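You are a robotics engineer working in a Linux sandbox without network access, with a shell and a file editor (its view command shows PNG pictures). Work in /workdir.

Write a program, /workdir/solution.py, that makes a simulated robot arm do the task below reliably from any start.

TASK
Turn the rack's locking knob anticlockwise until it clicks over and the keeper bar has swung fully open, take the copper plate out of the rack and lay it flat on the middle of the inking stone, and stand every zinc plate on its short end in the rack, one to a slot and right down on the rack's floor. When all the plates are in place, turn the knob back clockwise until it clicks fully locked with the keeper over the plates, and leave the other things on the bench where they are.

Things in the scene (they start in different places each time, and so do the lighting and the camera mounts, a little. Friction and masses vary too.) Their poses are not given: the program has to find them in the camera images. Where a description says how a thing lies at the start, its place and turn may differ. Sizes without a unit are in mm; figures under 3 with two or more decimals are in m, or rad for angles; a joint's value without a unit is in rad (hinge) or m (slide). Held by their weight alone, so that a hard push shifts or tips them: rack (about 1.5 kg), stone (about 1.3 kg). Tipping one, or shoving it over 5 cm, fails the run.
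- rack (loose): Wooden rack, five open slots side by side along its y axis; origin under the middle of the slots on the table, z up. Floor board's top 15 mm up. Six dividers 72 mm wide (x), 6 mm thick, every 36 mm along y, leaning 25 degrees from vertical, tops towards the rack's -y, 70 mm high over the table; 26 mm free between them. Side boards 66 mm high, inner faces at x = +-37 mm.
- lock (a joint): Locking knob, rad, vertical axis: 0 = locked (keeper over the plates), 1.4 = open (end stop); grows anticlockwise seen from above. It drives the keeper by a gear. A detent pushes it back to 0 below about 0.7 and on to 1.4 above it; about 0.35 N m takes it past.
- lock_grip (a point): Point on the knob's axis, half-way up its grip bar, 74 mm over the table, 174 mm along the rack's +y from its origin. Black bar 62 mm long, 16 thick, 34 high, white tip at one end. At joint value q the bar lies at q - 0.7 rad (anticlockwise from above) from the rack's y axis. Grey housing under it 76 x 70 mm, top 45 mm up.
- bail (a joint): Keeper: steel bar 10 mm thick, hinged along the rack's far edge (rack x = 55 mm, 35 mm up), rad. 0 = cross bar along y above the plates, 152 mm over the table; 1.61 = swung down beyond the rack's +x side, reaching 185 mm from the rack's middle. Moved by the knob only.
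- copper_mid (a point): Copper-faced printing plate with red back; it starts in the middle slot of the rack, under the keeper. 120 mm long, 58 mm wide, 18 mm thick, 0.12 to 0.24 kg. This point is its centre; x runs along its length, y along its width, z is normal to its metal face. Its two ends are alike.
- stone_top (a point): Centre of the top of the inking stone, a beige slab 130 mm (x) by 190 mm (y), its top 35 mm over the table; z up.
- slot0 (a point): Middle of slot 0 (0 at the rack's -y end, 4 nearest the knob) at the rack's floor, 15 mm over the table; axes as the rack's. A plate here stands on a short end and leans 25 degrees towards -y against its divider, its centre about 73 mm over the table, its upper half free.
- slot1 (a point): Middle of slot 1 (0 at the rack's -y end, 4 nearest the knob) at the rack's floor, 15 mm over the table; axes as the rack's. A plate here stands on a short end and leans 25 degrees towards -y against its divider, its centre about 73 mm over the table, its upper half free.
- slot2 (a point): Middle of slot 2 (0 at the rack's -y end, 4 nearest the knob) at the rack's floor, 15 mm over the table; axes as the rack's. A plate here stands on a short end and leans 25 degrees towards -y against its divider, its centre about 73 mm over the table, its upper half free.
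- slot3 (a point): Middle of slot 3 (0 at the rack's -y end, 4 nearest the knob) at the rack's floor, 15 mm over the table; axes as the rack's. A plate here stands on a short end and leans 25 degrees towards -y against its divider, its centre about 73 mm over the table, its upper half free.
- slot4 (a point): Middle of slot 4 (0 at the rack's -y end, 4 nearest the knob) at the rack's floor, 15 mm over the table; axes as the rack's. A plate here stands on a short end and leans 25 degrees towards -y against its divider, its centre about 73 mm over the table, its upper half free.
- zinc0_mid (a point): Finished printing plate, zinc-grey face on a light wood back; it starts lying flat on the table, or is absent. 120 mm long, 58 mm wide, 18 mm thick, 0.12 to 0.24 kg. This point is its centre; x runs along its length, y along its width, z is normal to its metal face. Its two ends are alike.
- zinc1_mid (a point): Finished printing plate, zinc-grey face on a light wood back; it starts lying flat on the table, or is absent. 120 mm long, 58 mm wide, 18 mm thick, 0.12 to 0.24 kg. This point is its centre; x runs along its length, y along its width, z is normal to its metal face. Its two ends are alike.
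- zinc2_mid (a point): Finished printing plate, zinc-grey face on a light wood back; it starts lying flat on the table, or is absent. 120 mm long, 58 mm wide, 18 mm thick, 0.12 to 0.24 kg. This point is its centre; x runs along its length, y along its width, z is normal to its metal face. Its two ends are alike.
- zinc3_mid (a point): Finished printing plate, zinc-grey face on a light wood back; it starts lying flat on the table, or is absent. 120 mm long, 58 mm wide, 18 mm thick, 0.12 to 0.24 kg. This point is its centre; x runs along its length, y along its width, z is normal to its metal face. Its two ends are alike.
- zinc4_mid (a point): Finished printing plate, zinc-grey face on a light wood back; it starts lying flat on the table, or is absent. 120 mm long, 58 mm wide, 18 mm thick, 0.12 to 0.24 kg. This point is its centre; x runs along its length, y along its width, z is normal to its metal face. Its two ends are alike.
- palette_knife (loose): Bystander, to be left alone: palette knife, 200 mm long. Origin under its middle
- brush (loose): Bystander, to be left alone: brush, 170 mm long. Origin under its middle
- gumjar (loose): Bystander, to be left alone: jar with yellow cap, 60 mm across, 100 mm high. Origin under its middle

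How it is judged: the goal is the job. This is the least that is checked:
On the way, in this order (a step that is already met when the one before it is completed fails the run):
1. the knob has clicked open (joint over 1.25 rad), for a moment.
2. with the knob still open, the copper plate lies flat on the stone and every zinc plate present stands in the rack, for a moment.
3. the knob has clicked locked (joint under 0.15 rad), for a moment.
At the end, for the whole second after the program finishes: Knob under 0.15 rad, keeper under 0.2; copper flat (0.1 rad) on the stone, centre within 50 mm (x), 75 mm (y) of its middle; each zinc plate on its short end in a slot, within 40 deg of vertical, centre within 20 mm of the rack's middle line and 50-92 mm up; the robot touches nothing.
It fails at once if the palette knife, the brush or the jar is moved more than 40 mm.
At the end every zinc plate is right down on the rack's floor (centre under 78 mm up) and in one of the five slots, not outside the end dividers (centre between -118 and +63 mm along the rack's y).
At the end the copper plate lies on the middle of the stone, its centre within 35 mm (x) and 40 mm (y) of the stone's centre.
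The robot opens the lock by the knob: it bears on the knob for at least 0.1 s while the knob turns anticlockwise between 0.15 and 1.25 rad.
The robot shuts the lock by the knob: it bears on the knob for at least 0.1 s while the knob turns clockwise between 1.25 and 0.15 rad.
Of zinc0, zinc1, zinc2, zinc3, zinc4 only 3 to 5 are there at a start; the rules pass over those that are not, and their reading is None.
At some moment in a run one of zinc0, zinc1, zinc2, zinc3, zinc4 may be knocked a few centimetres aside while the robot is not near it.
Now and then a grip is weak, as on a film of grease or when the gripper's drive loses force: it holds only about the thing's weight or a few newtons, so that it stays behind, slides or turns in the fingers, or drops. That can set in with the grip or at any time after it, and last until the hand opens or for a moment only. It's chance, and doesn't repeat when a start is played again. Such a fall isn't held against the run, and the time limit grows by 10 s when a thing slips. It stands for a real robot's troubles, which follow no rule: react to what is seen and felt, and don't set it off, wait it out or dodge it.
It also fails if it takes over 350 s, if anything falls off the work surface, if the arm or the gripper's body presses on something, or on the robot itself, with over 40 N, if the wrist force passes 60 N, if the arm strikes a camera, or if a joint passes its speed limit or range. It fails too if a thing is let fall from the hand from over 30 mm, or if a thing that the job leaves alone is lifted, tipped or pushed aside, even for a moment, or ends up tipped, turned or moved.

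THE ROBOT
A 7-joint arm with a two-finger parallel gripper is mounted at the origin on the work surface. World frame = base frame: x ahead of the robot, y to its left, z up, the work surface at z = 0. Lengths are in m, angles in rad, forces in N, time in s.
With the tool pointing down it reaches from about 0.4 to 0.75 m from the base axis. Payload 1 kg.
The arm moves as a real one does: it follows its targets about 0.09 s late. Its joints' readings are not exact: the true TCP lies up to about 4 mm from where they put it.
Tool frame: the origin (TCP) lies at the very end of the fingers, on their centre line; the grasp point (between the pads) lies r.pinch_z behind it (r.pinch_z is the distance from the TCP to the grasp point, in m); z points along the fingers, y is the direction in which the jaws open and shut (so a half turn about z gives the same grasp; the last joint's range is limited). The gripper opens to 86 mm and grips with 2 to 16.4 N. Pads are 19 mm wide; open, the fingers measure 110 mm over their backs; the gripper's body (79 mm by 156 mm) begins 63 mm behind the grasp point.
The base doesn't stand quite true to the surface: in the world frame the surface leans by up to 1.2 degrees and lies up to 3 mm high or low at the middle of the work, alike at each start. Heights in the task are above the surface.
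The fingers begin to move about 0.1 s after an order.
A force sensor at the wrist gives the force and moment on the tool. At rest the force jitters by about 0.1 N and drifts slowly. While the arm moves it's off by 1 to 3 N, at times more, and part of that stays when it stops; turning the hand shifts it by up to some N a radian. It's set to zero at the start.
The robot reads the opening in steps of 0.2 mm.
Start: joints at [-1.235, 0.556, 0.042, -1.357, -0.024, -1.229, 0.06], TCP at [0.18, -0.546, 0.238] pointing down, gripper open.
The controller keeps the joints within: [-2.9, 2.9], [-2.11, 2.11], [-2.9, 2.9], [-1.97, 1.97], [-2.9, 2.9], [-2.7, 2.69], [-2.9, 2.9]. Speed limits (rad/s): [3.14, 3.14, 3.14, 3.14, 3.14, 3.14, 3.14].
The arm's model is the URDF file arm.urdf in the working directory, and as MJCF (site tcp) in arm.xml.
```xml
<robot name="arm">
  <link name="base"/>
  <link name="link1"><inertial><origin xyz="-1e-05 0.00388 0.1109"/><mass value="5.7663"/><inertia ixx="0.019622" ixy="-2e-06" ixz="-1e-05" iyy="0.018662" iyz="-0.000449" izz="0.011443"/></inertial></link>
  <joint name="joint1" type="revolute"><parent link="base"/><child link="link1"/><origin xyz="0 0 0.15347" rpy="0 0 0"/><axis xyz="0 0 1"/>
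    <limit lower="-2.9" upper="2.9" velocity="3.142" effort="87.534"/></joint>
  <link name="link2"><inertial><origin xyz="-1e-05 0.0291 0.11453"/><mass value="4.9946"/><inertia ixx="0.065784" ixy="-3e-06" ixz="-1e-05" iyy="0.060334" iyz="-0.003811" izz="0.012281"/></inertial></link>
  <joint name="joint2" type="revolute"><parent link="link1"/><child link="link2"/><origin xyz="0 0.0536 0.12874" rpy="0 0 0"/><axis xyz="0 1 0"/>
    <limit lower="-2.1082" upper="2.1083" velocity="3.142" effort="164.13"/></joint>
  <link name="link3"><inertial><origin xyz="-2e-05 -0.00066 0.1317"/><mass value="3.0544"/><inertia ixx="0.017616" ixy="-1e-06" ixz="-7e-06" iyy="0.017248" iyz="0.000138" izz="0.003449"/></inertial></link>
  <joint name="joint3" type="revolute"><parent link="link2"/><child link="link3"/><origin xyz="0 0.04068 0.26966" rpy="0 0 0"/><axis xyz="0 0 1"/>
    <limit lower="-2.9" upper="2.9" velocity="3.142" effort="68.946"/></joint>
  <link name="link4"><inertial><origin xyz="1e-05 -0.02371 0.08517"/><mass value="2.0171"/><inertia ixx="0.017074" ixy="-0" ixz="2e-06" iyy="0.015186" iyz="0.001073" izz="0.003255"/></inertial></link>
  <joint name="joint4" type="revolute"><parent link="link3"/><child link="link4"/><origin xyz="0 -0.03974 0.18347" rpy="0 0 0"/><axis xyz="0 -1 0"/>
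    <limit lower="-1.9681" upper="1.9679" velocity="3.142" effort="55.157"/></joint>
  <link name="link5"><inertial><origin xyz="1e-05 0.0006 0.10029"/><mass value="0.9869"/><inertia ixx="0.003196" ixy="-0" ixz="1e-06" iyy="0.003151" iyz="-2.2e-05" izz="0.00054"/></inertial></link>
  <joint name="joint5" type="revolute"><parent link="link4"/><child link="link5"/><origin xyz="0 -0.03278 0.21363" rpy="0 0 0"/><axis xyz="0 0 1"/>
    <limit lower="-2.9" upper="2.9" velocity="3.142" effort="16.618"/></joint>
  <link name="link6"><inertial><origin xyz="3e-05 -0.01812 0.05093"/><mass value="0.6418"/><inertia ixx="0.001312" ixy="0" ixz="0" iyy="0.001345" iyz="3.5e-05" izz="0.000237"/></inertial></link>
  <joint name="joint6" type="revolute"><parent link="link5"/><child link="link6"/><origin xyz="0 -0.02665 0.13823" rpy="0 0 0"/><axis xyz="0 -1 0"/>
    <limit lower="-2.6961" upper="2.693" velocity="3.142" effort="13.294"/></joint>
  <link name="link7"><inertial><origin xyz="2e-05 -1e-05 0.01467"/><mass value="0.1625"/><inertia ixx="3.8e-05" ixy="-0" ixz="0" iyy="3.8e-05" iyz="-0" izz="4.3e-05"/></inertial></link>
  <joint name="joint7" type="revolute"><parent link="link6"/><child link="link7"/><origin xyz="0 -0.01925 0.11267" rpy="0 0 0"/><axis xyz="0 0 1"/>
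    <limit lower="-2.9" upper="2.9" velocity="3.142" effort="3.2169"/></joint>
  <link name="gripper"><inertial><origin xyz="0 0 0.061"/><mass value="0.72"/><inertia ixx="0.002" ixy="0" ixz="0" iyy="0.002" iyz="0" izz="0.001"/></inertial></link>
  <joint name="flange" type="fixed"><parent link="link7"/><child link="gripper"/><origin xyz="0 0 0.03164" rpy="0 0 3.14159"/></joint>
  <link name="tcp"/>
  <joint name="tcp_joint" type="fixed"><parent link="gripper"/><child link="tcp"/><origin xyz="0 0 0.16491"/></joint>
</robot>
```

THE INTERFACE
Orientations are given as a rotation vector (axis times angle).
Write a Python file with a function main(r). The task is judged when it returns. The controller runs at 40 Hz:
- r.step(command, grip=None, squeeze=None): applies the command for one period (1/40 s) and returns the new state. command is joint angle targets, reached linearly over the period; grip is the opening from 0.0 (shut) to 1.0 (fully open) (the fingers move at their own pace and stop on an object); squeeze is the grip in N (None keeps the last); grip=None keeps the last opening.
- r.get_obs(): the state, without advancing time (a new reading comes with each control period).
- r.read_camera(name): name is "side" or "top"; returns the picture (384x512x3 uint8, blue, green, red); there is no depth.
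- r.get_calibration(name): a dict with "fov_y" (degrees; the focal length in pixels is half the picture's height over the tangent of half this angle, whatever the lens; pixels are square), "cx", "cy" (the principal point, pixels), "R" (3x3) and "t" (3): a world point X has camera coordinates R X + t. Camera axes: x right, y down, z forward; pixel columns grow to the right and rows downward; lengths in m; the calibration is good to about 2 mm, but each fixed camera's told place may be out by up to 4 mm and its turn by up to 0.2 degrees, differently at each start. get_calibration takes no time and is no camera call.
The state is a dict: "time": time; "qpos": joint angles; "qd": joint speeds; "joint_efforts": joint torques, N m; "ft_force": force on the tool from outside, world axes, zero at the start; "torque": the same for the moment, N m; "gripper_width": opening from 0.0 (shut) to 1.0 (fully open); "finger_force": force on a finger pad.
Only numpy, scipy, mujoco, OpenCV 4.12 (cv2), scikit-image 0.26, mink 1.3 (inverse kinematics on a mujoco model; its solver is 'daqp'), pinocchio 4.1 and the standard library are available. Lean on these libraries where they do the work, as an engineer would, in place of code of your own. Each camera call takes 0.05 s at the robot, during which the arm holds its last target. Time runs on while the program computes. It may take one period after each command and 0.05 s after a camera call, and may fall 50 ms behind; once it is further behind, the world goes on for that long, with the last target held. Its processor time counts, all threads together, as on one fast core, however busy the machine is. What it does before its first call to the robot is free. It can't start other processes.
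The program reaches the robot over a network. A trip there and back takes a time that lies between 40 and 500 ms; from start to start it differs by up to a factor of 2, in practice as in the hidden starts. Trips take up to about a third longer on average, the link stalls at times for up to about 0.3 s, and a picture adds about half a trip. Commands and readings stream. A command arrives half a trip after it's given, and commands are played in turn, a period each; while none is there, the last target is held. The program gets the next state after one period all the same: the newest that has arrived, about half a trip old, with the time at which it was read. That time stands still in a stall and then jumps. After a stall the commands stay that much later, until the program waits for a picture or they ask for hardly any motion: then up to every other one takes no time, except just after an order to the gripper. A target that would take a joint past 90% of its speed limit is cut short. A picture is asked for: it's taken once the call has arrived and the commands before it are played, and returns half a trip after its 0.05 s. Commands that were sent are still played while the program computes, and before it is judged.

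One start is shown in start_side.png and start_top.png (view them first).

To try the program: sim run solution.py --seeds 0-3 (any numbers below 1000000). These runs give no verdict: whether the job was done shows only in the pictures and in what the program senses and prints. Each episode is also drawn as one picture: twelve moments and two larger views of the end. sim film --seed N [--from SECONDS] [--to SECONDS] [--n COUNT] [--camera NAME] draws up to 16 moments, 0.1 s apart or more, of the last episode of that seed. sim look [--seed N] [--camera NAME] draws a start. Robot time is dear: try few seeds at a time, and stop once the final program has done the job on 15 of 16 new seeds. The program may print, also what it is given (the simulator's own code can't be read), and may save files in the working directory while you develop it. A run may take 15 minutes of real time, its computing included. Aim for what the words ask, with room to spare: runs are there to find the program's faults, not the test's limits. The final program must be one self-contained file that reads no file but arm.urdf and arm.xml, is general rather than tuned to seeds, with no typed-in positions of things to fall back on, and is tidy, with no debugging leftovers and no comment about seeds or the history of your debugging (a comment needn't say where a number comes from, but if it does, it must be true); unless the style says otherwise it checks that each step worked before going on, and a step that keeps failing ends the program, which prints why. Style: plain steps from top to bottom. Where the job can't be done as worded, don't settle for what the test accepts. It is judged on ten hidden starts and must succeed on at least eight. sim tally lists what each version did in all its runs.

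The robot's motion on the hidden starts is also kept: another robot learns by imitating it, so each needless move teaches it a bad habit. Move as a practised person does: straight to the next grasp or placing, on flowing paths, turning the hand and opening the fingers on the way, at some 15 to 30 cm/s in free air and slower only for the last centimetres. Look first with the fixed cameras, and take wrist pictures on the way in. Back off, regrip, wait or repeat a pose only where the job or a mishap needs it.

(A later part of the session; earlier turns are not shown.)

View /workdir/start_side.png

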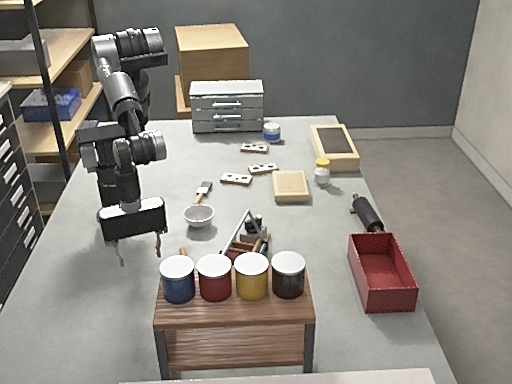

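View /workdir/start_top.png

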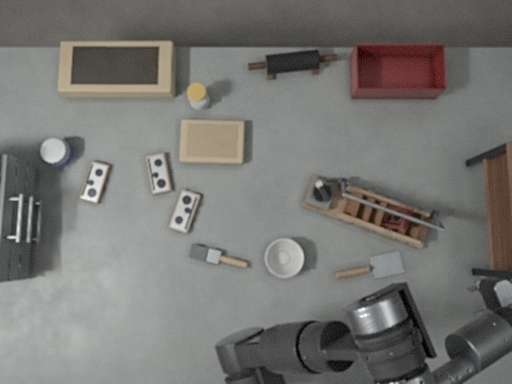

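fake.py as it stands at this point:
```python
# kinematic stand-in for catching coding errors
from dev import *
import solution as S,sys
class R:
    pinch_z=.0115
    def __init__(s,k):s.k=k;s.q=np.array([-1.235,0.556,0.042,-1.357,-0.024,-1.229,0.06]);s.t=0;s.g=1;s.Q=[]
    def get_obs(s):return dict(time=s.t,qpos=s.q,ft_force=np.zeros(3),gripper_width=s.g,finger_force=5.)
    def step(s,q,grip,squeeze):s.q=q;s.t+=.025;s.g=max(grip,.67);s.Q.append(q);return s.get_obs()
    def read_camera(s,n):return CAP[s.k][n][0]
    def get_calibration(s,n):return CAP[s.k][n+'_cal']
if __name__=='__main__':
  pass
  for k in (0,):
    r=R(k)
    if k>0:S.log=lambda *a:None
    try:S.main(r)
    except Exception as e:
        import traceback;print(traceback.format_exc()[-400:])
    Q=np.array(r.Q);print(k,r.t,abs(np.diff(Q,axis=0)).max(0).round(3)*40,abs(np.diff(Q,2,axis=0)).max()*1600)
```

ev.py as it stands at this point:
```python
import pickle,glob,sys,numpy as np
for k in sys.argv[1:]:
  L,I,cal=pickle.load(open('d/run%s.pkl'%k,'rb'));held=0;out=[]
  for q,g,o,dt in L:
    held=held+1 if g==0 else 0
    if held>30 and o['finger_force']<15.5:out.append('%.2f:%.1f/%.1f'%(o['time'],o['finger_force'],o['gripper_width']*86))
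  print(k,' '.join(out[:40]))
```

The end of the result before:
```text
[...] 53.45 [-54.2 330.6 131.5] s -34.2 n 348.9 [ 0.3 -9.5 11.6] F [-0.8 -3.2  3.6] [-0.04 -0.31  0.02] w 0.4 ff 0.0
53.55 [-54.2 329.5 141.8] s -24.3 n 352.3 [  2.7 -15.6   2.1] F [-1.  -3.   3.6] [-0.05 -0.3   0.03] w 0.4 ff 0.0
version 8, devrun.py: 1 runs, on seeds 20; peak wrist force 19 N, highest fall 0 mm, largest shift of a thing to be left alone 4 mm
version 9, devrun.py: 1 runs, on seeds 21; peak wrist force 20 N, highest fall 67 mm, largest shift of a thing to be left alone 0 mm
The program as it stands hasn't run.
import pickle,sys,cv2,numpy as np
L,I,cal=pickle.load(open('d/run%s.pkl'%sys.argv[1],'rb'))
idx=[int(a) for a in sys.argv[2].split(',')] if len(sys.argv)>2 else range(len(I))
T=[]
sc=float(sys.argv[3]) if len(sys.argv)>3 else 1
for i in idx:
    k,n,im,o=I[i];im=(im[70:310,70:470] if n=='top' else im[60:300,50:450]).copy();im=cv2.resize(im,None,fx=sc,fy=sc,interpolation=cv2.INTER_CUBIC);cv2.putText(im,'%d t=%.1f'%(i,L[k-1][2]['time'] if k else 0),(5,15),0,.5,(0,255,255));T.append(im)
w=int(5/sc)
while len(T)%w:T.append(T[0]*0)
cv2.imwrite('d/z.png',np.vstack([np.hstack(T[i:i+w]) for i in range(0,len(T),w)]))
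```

```bash
cd /workdir && cat > dif.py <<'E'
import pickle,sys,cv2,numpy as np
L,I,cal=pickle.load(open('d/run%s.pkl'%sys.argv[1],'rb'))
idx=[int(a) for a in sys.argv[2].split(',')]
a=I[0][2].astype(np.float32);T=[]
for i in idx:
  b=I[i][2].astype(np.float32);d=np.clip(128+3*(b-a),0,255).astype(np.uint8)[60:320,60:460]
  d=cv2.resize(d,None,fx=1.7,fy=1.7);cv2.putText(d,'%d %.1f'%(i,I[i][3]['time']),(5,15),0,.5,(0,255,255));T.append(d)
cv2.imwrite('d/z.png',np.vstack([np.hstack(T[i:i+2]) for i in range(0,len(T),2)]));print([round(x[3]['time'],1) for x in I])
E
python dif.py 101017 2,3,4,5,6,-1
```

View /workdir/d/z.png

```text
[0.2, 6.5, 13.3, 17.1, 23.0, 27.0, 40.2, 43.7, 48.9, 52.4, 55.6, 58.9, 64.1, 66.7, 69.0]
```

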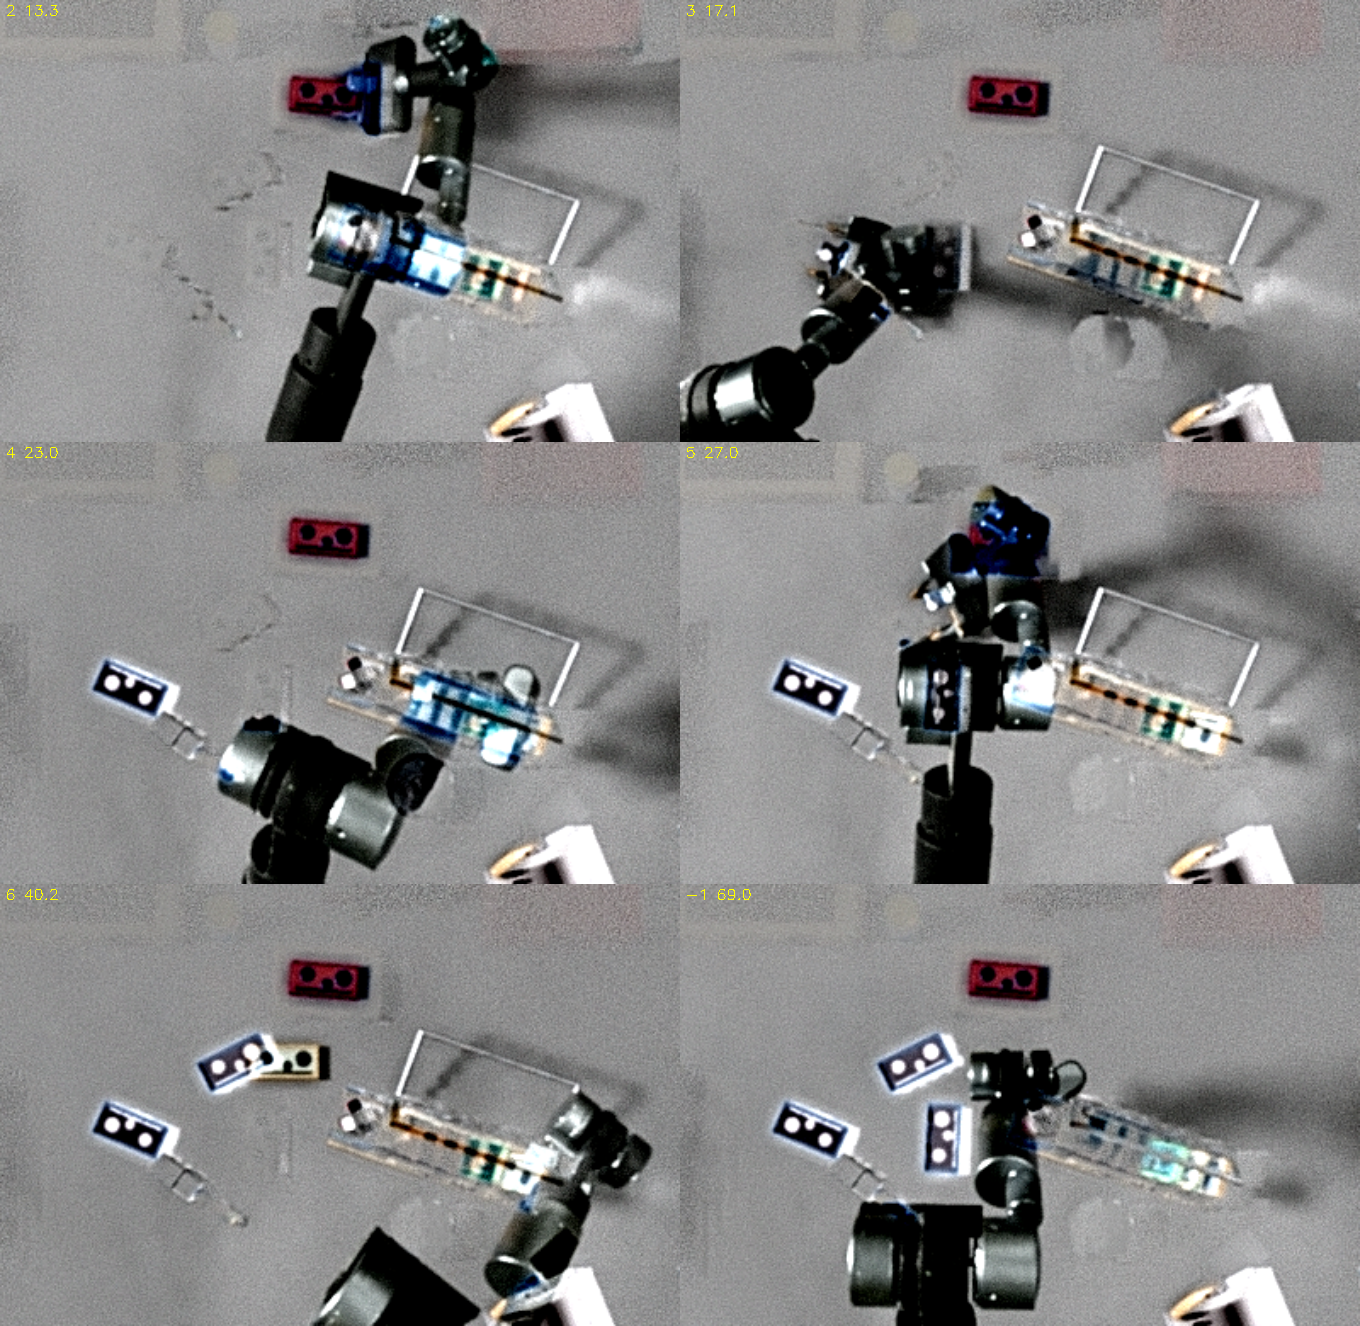

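```bash
cd /workdir && cat > a10.py <<'E'
import pickle,sys,numpy as np,solution as S,cv2
from fake import R
np.set_printoptions(suppress=True,linewidth=200)
arm=S.Arm(R(0))
L,I,cal=pickle.load(open('d/run101017.pkl','rb'))
v=S.View(I[0][2],cal['top'],[]);b=S.Bench(v)
for x in b.bystanders:print(x)
print(b.plates)
for q,g,o,dt in L[::2]:
  if 16<o['time']<18.2:
    p,h=arm.pose(o['qpos']);P=p+S.HAND_OUTLINE[.082]@h.T;c=S.clearance(P,b.bystanders)
    print('%.2f'%o['time'],p.round(4),o['ft_force'].round(1),'w %.1f ff %.1f'%(o['gripper_width']*86,o['finger_force']),c.min().round(4),S.HAND_OUTLINE[.082][c.argmin()])
T=[]
for j in (0,5):
  im=cv2.resize(I[j][2],None,fx=7,fy=7,interpolation=cv2.INTER_CUBIC)
  if j==0:
   for x in b.bystanders+[S.plate_box(p) for p in b.plates]:
    c=S.to_world(x.pose,np.array([[1,1,0],[1,-1,0],[-1,-1,0],[-1,1,0]])*[*np.array(x.size)/2,0]+[0,0,x.height]);cv2.polylines(im,[((v.project(c)+.5)*7).astype(np.int32)],True,(0,0,255))
   arm.q=I[3][3]['qpos'];p,h=arm.pose()
   for P in (p+S.HAND_OUTLINE[.082]@h.T)[:20]:cv2.circle(im,tuple(((v.project(P)+.5)*7).astype(int)),2,(0,255,0),-1)
  T.append(im[7*170:7*270,7*105:7*215])
cv2.imwrite('d/z.png',np.hstack(T))
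E
python a10.py
```

View /workdir/d/z.png

```text
Box(pose=array([0.81375008, 0.17125008, 0.78539816]), size=(0.066, 0.066), height=0.1, radius=0.033)
Box(pose=array([ 0.62085896,  0.61741081, -0.36397895]), size=(0.12, 0.12), height=0.08, radius=0.06)
Box(pose=array([ 0.27999999, -0.16500001,  0.        ]), size=(np.float32(0.11567746), np.float32(0.11567746)), height=0.055, radius=np.float32(0.05783873))
Box(pose=array([0.31620001, 0.18284996, 0.92729525]), size=(0.08750000000000001, 0.02999999523162842), height=0.022, radius=0.0)
Box(pose=array([0.36945243, 0.25384477, 0.92729525]), size=(0.095, 0.044), height=0.02, radius=0.0)
[Plate(pose=array([0.43354081, 0.10142454, 3.09974316]), copper=False, side='face', base=0.0, slope=(0.0, 0.0)), Plate(pose=array([0.56663802, 0.15157612, 2.03975771]), copper=False, side='face', base=0.0, slope=(0.0, 0.0)), Plate(pose=array([ 0.4477155 ,  0.33065358, -1.9665893 ]), copper=False, side='face', base=0.0, slope=(0.0, 0.0))]
16.02 [0.4425 0.3224 0.0946] [ 1.4 -1.9  2. ] w 81.9 ff 0.0 0.0627 [0.0095 0.041  0.0115]
16.07 [0.442  0.3217 0.0809] [ 0.8 -1.4  1.7] w 81.9 ff 0.0 0.0489 [0.0095 0.041  0.0115]
16.12 [0.4427 0.3205 0.069 ] [ 1.4 -2.   1.4] w 81.9 ff 0.0 0.038 [0.0095 0.048  0.0115]
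16.18 [0.4438 0.3194 0.0594] [ 1.4 -1.7  1.4] w 81.9 ff 0.0 0.0377 [0.0095 0.048  0.0115]
16.23 [0.445  0.3185 0.0522] [ 1.9 -1.7  1.8] w 81.9 ff 0.0 0.0354 [ 0.0095  0.041  -0.01  ]
16.27 [0.4457 0.3179 0.0471] [ 1.8 -2.1  2.7] w 81.9 ff 0.0 0.0301 [ 0.0095  0.041  -0.01  ]
16.32 [0.4463 0.3176 0.044 ] [ 1.4 -2.4  2.8] w 81.9 ff 0.0 0.0268 [ 0.0095  0.05   -0.01  ]
16.38 [0.4465 0.3169 0.0417] [ 2.  -2.2  3. ] w 81.9 ff 0.0 0.0243 [ 0.0095  0.05   -0.01  ]
16.43 [0.4458 0.3156 0.0387] [ 2.1 -2.8  3. ] w 81.9 ff 0.0 0.0217 [ 0.0095  0.05   -0.01  ]
16.48 [0.4448 0.3145 0.0355] [ 1.8 -2.4  2.9] w 81.9 ff 0.0 0.0203 [ 0.0095  0.05   -0.01  ]
16.52 [0.4435 0.3144 0.0325] [ 1.6 -2.5  3.2] w 81.9 ff 0.0 0.0194 [ 0.0095  0.05   -0.01  ]
16.57 [0.4425 0.3141 0.0295] [ 2.  -2.3  2.9] w 81.9 ff 0.0 0.0186 [ 0.0095  0.05   -0.01  ]
16.62 [0.4421 0.3133 0.0266] [ 2.4 -2.1  2.9] w 81.9 ff 0.0 0.0177 [ 0.0095  0.05   -0.01  ]
16.68 [0.4416 0.3127 0.0238] [ 2.  -2.1  2.6] w 81.9 ff 0.0 0.0169 [ 0.0095  0.05   -0.01  ]
16.72 [0.4412 0.3124 0.0218] [ 1.8 -1.7  2.7] w 81.9 ff 0.0 0.0165 [ 0.0095  0.05   -0.01  ]
16.77 [0.4411 0.3115 0.0194] [ 1.7 -1.9  2.7] w 81.9 ff 0.0 0.0158 [ 0.0095  0.05   -0.01  ]
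17.20 [0.4413 0.3098 0.0165] [ 1.6 -2.9  4.4] w 58.1 ff 16.4 0.0147 [ 0.0095  0.05   -0.01  ]
17.25 [0.4413 0.3099 0.0165] [ 1.6 -3.1  4.5] w 58.1 ff 16.4 0.0147 [ 0.0095  0.05   -0.01  ]
17.30 [0.4413 0.3099 0.0165] [ 1.4 -3.1  5. ] w 58.1 ff 16.4 0.0147 [ 0.0095  0.05   -0.01  ]
17.35 [0.4413 0.3099 0.0165] [ 1.7 -3.4  5.1] w 58.1 ff 16.4 0.0148 [ 0.0095  0.05   -0.01  ]
17.40 [0.4413 0.31   0.0165] [ 1.7 -3.3  5. ] w 58.1 ff 16.4 0.0149 [ 0.0095  0.05   -0.01  ]
17.45 [0.4413 0.3101 0.0165] [ 1.8 -3.3  5.3] w 58.1 ff 16.4 0.0149 [ 0.0095  0.05   -0.01  ]
17.50 [0.4413 0.3102 0.0165] [ 1.7 -3.6  5.7] w 58.1 ff 16.4 0.015 [ 0.0095  0.05   -0.01  ]
17.55 [0.4414 0.3106 0.0165] [ 2.1 -3.9  7.6] w 58.1 ff 16.4 0.0154 [ 0.0095  0.05   -0.01  ]
17.59 [0.4413 0.3109 0.0166] [ 3.7 -3.4  8.5] w 58.1 ff 16.4 0.0157 [ 0.0095  0.05   -0.01  ]
17.65 [0.4385 0.311  0.017 ] [ 3.8 -2.1  3.5] w 58.1 ff 16.4 0.0143 [ 0.0095  0.05   -0.01  ]
17.70 [0.4336 0.3114 0.0188] [ 1.4 -2.7 -0.2] w 58.1 ff 16.4 0.0129 [ 0.0095  0.05   -0.01  ]
17.75 [0.4307 0.3132 0.0245] [ 1.8 -2.4 -0. ] w 58.1 ff 16.4 0.0133 [ 0.0095  0.041  -0.01  ]
17.80 [0.4289 0.315  0.0335] [ 2.  -1.5  0.8] w 58.1 ff 16.4 0.0196 [ 0.0095  0.041  -0.01  ]
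17.85 [0.4268 0.3161 0.0443] [ 2.4 -2.7 -0.4] w 58.1 ff 16.4 0.0278 [0.0095 0.041  0.0115]
17.90 [0.4249 0.3173 0.057 ] [ 2.  -2.2 -0.4] w 58.1 ff 16.4 0.0282 [0.0095 0.041  0.0115]
17.95 [0.4241 0.3185 0.0715] [ 2.4 -1.8  1.4] w 58.1 ff 16.4 0.0424 [0.0095 0.041  0.0115]
18.00 [0.4239 0.3189 0.0862] [ 2.4 -1.9  1.6] w 58.1 ff 16.4 0.051 [ 0.0095 -0.041   0.0115]
18.05 [0.4242 0.3183 0.1005] [ 1.7 -2.9  1.9] w 58.1 ff 16.4 0.0628 [ 0.0095 -0.048   0.0115]
18.10 [0.4251 0.3174 0.1147] [ 2.  -2.5  1.6] w 58.1 ff 16.4 0.0773 [ 0.0095 -0.048   0.0115]
18.15 [0.4263 0.3158 0.1286] [ 1.6 -2.   2.2] w 58.1 ff 16.4 0.0916 [ 0.0095 -0.048   0.0115]
```

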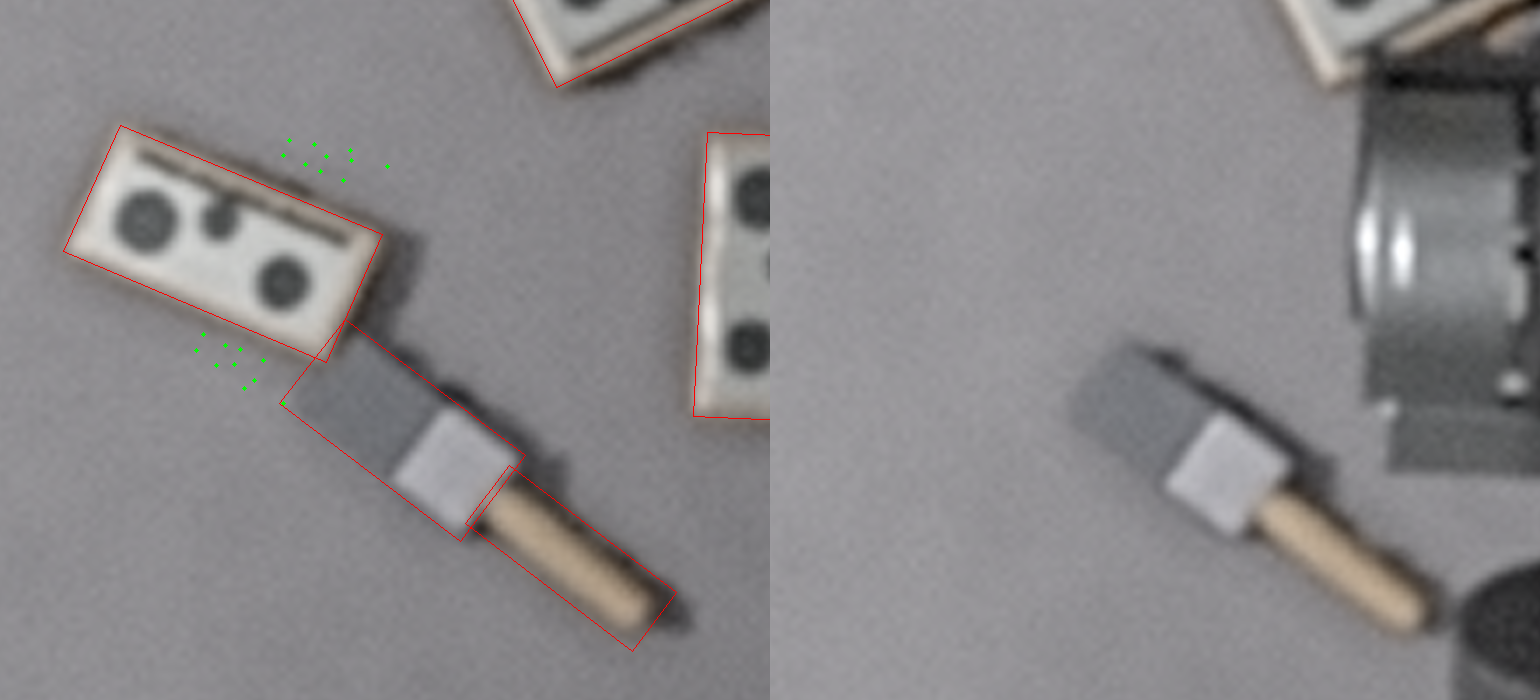

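```bash
cd /workdir && cat > a11.py <<'E'
import pickle,sys,numpy as np,solution as S
from fake import R
np.set_printoptions(suppress=True,linewidth=220)
arm=S.Arm(R(0))
for k in sys.argv[1:]:
  L,I,cal=pickle.load(open('d/run%s.pkl'%k,'rb'))
  C=np.array([arm.pose(l[0])[0] for l in L]);P=np.array([arm.pose(l[2]['qpos'])[0] for l in L])
  i=0
  while i<len(L)-60:
    if L[i][1]==0 and C[i,2]<.025 and C[i+1,2]>C[i,2]+1e-5 and abs(C[i,2]-C[i-1,2])<1e-5:
      j=i+8;o=[]
      for h in(.005,.012,.02,.04):
        a=i+np.argmax(C[i:i+80,2]>C[i,2]+h);b=j+np.argmax(P[j:j+80,2]>P[j,2]+h)
        o.append('%s %s'%(((C[a]-C[i])[:2]*1e3).round(),((P[b]-P[j])[:2]*1e3).round()))
      print(k,'%.1f'%L[i][2]['time'],C[i].round(2),' | '.join(o),'F %.1f'%max(l[2]['ft_force'][2]-L[j][2]['ft_force'][2] for l in L[j:j+20]))
      if k=='101017' and L[i][2]['time']<20:
        for m in range(i,i+28):print('   ',((L[m][0]-L[i][0])*1e3).round(),((L[m][2]['qpos']-L[i][0])*1e3).round(1))
      i+=60
    i+=1
E
python a11.py 101017 050772 233629 092064 196405
```

```text
101017 17.2 [0.44 0.31 0.02] [-2.  2.] [-11.   3.] | [-5.  4.] [-12.   4.] | [-7.  5.] [-13.   5.] | [-11.   8.] [-16.   7.] F 4.6
    [0. 0. 0. 0. 0. 0. 0.] [-0.1 -0.5 -1.8  0.1  0.3 -0.3 -0.1]
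    [-0. -1.  0.  0. -1.  0.  1.] [-0.2 -0.5 -1.8  0.1  0.3 -0.3 -0.2]
    [-1. -2.  1.  0. -2.  1.  2.] [-0.2 -0.5 -1.7  0.1  0.3 -0.2 -0.2]
    [-1. -4.  2.  0. -4.  2.  4.] [-0.3 -0.5 -1.6  0.1  0.3 -0.2 -0.3]
    [-2. -7.  4.  0. -8.  4.  7.] [-0.4 -0.5 -1.5  0.1  0.4 -0.3 -0.4]
    [ -4. -11.   8.   0. -14.   7.  12.] [-0.4 -0.5 -1.3  0.2  0.4 -0.3 -0.5]
    [ -6. -17.  12.   0. -21.  11.  19.] [-0.4 -0.5 -1.2  0.2  0.5 -0.2 -0.5]
    [ -8. -25.  17.   0. -31.  16.  27.] [-0.5 -0.6 -1.2  0.2  0.5 -0.2 -0.5]
    [-11. -35.  23.   0. -43.  22.  38.] [-0.5 -0.6 -1.1  0.3  0.6 -0.2 -0.5]
    [-15. -46.  31.   0. -57.  30.  51.] [-0.5 -0.6 -1.   0.3  0.6 -0.2 -0.6]
    [-19. -60.  41.   0. -74.  38.  65.] [-0.7 -0.7 -0.6  0.3  0.6 -0.2 -0.7]
    [-24. -75.  51.   0. -92.  48.  82.] [-1.  -0.8 -0.1  0.3  0.8 -0.2 -0.9]
    [ -30.  -92.   62.    0. -113.   59.  100.] [-1.5 -0.9  0.8  0.4  0.9 -0.4 -0.8]
    [ -36. -110.   75.    0. -136.   71.  121.] [-2.4 -1.4  2.1  0.9 -0.2 -0.2  1.7]
    [ -42. -131.   89.    0. -162.   84.  143.] [-3.3 -2.5  3.8  1.5 -2.4  1.5  3.9]
    [ -49. -152.  104.    0. -188.   98.  167.] [ -5.8  -6.8   9.1   2.  -10.4   7.2  13.7]
    [ -57. -175.  119.    0. -217.  112.  192.] [ -7.7 -11.7  14.5   0.8 -20.4  12.4  21.9]
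    [ -65. -199.  135.    0. -246.  127.  218.] [ -9.9 -18.5  21.1  -0.8 -33.6  19.   31.8]
    [ -72. -223.  151.    0. -275.  143.  244.] [-12.6 -27.2  28.8  -1.8 -48.1  26.2  43.4]
    [ -80. -246.  167.    0. -305.  158.  270.] [-16.1 -38.1  37.6  -2.2 -63.6  34.4  56.7]
    [ -88. -270.  183.    0. -334.  173.  295.] [-20.4 -51.5  47.1  -2.2 -80.3  42.7  72. ]
    [ -95. -293.  199.    0. -362.  188.  320.] [-25.5 -67.   57.6  -1.9 -99.   52.4  89.1]
    [-102. -316.  214.    0. -390.  202.  345.] [ -31.3  -84.3   69.    -1.8 -119.9   63.3  108.1]
    [-109. -338.  229.    0. -418.  216.  370.] [ -37.6 -103.3   81.5   -2.  -143.2   75.6  128.9]
    [-116. -360.  244.    0. -445.  230.  394.] [ -44.4 -123.8   95.1   -2.4 -168.7   88.6  151.1]
    [-123. -382.  258.    0. -473.  244.  417.] [ -51.6 -145.7  109.5   -2.8 -195.7  102.4  174.6]
    [-131. -403.  272.    0. -500.  256.  440.] [ -58.9 -168.6  124.6   -2.9 -223.6  116.4  199.1]
    [-139. -424.  286.    0. -528.  268.  463.] [ -66.4 -192.4  140.    -2.9 -251.8  130.8  224.1]
101017 27.2 [0.58 0.13 0.02] [1. 0.] [-4.  0.] | [2. 0.] [-2.  1.] | [2. 0.] [-0.  1.] | [4. 0.] [3. 2.] F 0.0
101017 43.9 [0.57 0.04 0.02] [ 1. -0.] [-4.  2.] | [ 2. -0.] [-2.  3.] | [ 3. -0.] [-1.  3.] | [ 5. -0.] [2. 2.] F 0.1
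101017 52.5 [0.46 0.1  0.02] [1. 0.] [-1.  0.] | [1. 0.] [-0.  0.] | [2. 1.] [2. 0.] | [4. 1.] [4. 1.] F 0.0
101017 59.1 [0.46 0.1  0.02] [1. 0.] [-3. -1.] | [1. 0.] [-3. -1.] | [2. 1.] [-1. -0.] | [4. 1.] [1. 0.] F 0.1
050772 29.2 [0.51 0.18 0.02] [1. 0.] [-7.  0.] | [2. 1.] [-5.  2.] | [2. 1.] [-3.  2.] | [4. 2.] [-0.  3.] F 0.3
050772 34.9 [0.62 0.32 0.02] [1. 0.] [-4.  1.] | [2. 1.] [-3.  1.] | [2. 1.] [-2.  1.] | [4. 2.] [1. 1.] F 0.2
050772 46.8 [0.46 0.46 0.01] [1. 0.] [-5. -5.] | [2. 1.] [-3. -4.] | [3. 1.] [-1. -3.] | [5. 2.] [ 1. -2.] F 1.2
050772 57.3 [0.52 0.01 0.02] [1. 0.] [-4.  0.] | [1. 0.] [-2. -0.] | [2. 0.] [-1. -0.] | [4. 0.] [ 2. -0.] F 0.3
233629 17.2 [0.44 0.25 0.02] [-1.  2.] [-6.  2.] | [-1.  3.] [-5.  4.] | [-2.  4.] [-6.  5.] | [-3.  8.] [-7.  8.] F 1.7
233629 28.9 [0.3  0.34 0.01] [1. 1.] [-1.  0.] | [2. 2.] [-0.  2.] | [3. 3.] [0. 3.] | [5. 6.] [0. 4.] F 0.1
233629 39.7 [0.49 0.01 0.02] [1. 0.] [-5.  1.] | [2. 0.] [-5.  1.] | [2. 0.] [-3.  1.] | [4. 0.] [1. 1.] F 0.1
092064 19.5 [0.43 0.44 0.01] [-20.   1.] [-35.  -3.] | [-34.   1.] [-40.  -4.] | [-41.  -0.] [-48.  -7.] | [-45.  -3.] [-47.  -7.] F 5.7
092064 31.4 [0.46 0.13 0.02] [1. 0.] [-4. -0.] | [2. 0.] [-3. -0.] | [3. 0.] [-2.  0.] | [5. 1.] [1. 1.] F 0.7
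092064 41.4 [0.62 0.2  0.02] [1. 0.] [-6. -1.] | [2. 0.] [-4. -1.] | [3. 0.] [-3. -0.] | [5. 0.] [ 0. -1.] F 1.1
092064 51.8 [0.34 0.29 0.02] [1. 1.] [-2. -2.] | [1. 1.] [-1. -1.] | [2. 2.] [-1. -1.] | [3. 3.] [1. 1.] F 0.1
092064 63.8 [0.49 0.34 0.02] [1. 1.] [-5. -5.] | [1. 2.] [-4. -4.] | [2. 3.] [-3. -3.] | [3. 5.] [-2. -0.] F 1.0
196405 17.1 [0.45 0.22 0.02] [1. 0.] [-3. -1.] | [2. 1.] [-3. -0.] | [2. 1.] [-1.  0.] | [4. 1.] [1. 1.] F 0.1
196405 26.8 [ 0.5  -0.04  0.02] [ 1. -0.] [-3.  3.] | [ 2. -0.] [-2.  3.] | [ 4. -1.] [-0.  2.] | [ 6. -1.] [3. 1.] F 0.1
196405 37.2 [0.49 0.35 0.02] [1. 0.] [-1. -1.] | [1. 1.] [-1. -1.] | [2. 1.] [1. 0.] | [3. 2.] [3. 2.] F 0.0
196405 48.9 [0.6  0.18 0.02] [1. 2.] [-3.  2.] | [1. 4.] [-1.  5.] | [2. 7.] [-0.  6.] | [ 3. 10.] [-1.  9.] F 1.0
196405 58.1 [0.59 0.19 0.02] [1. 2.] [-2.  2.] | [1. 4.] [-0.  5.] | [2. 7.] [-0.  6.] | [ 3. 10.] [-0.  9.] F 0.8
196405 67.5 [0.59 0.2  0.02] [1. 2.] [-4.  4.] | [1. 4.] [-3.  5.] | [2. 7.] [-2.  8.] | [ 3. 11.] [-1. 10.] F 1.6
```

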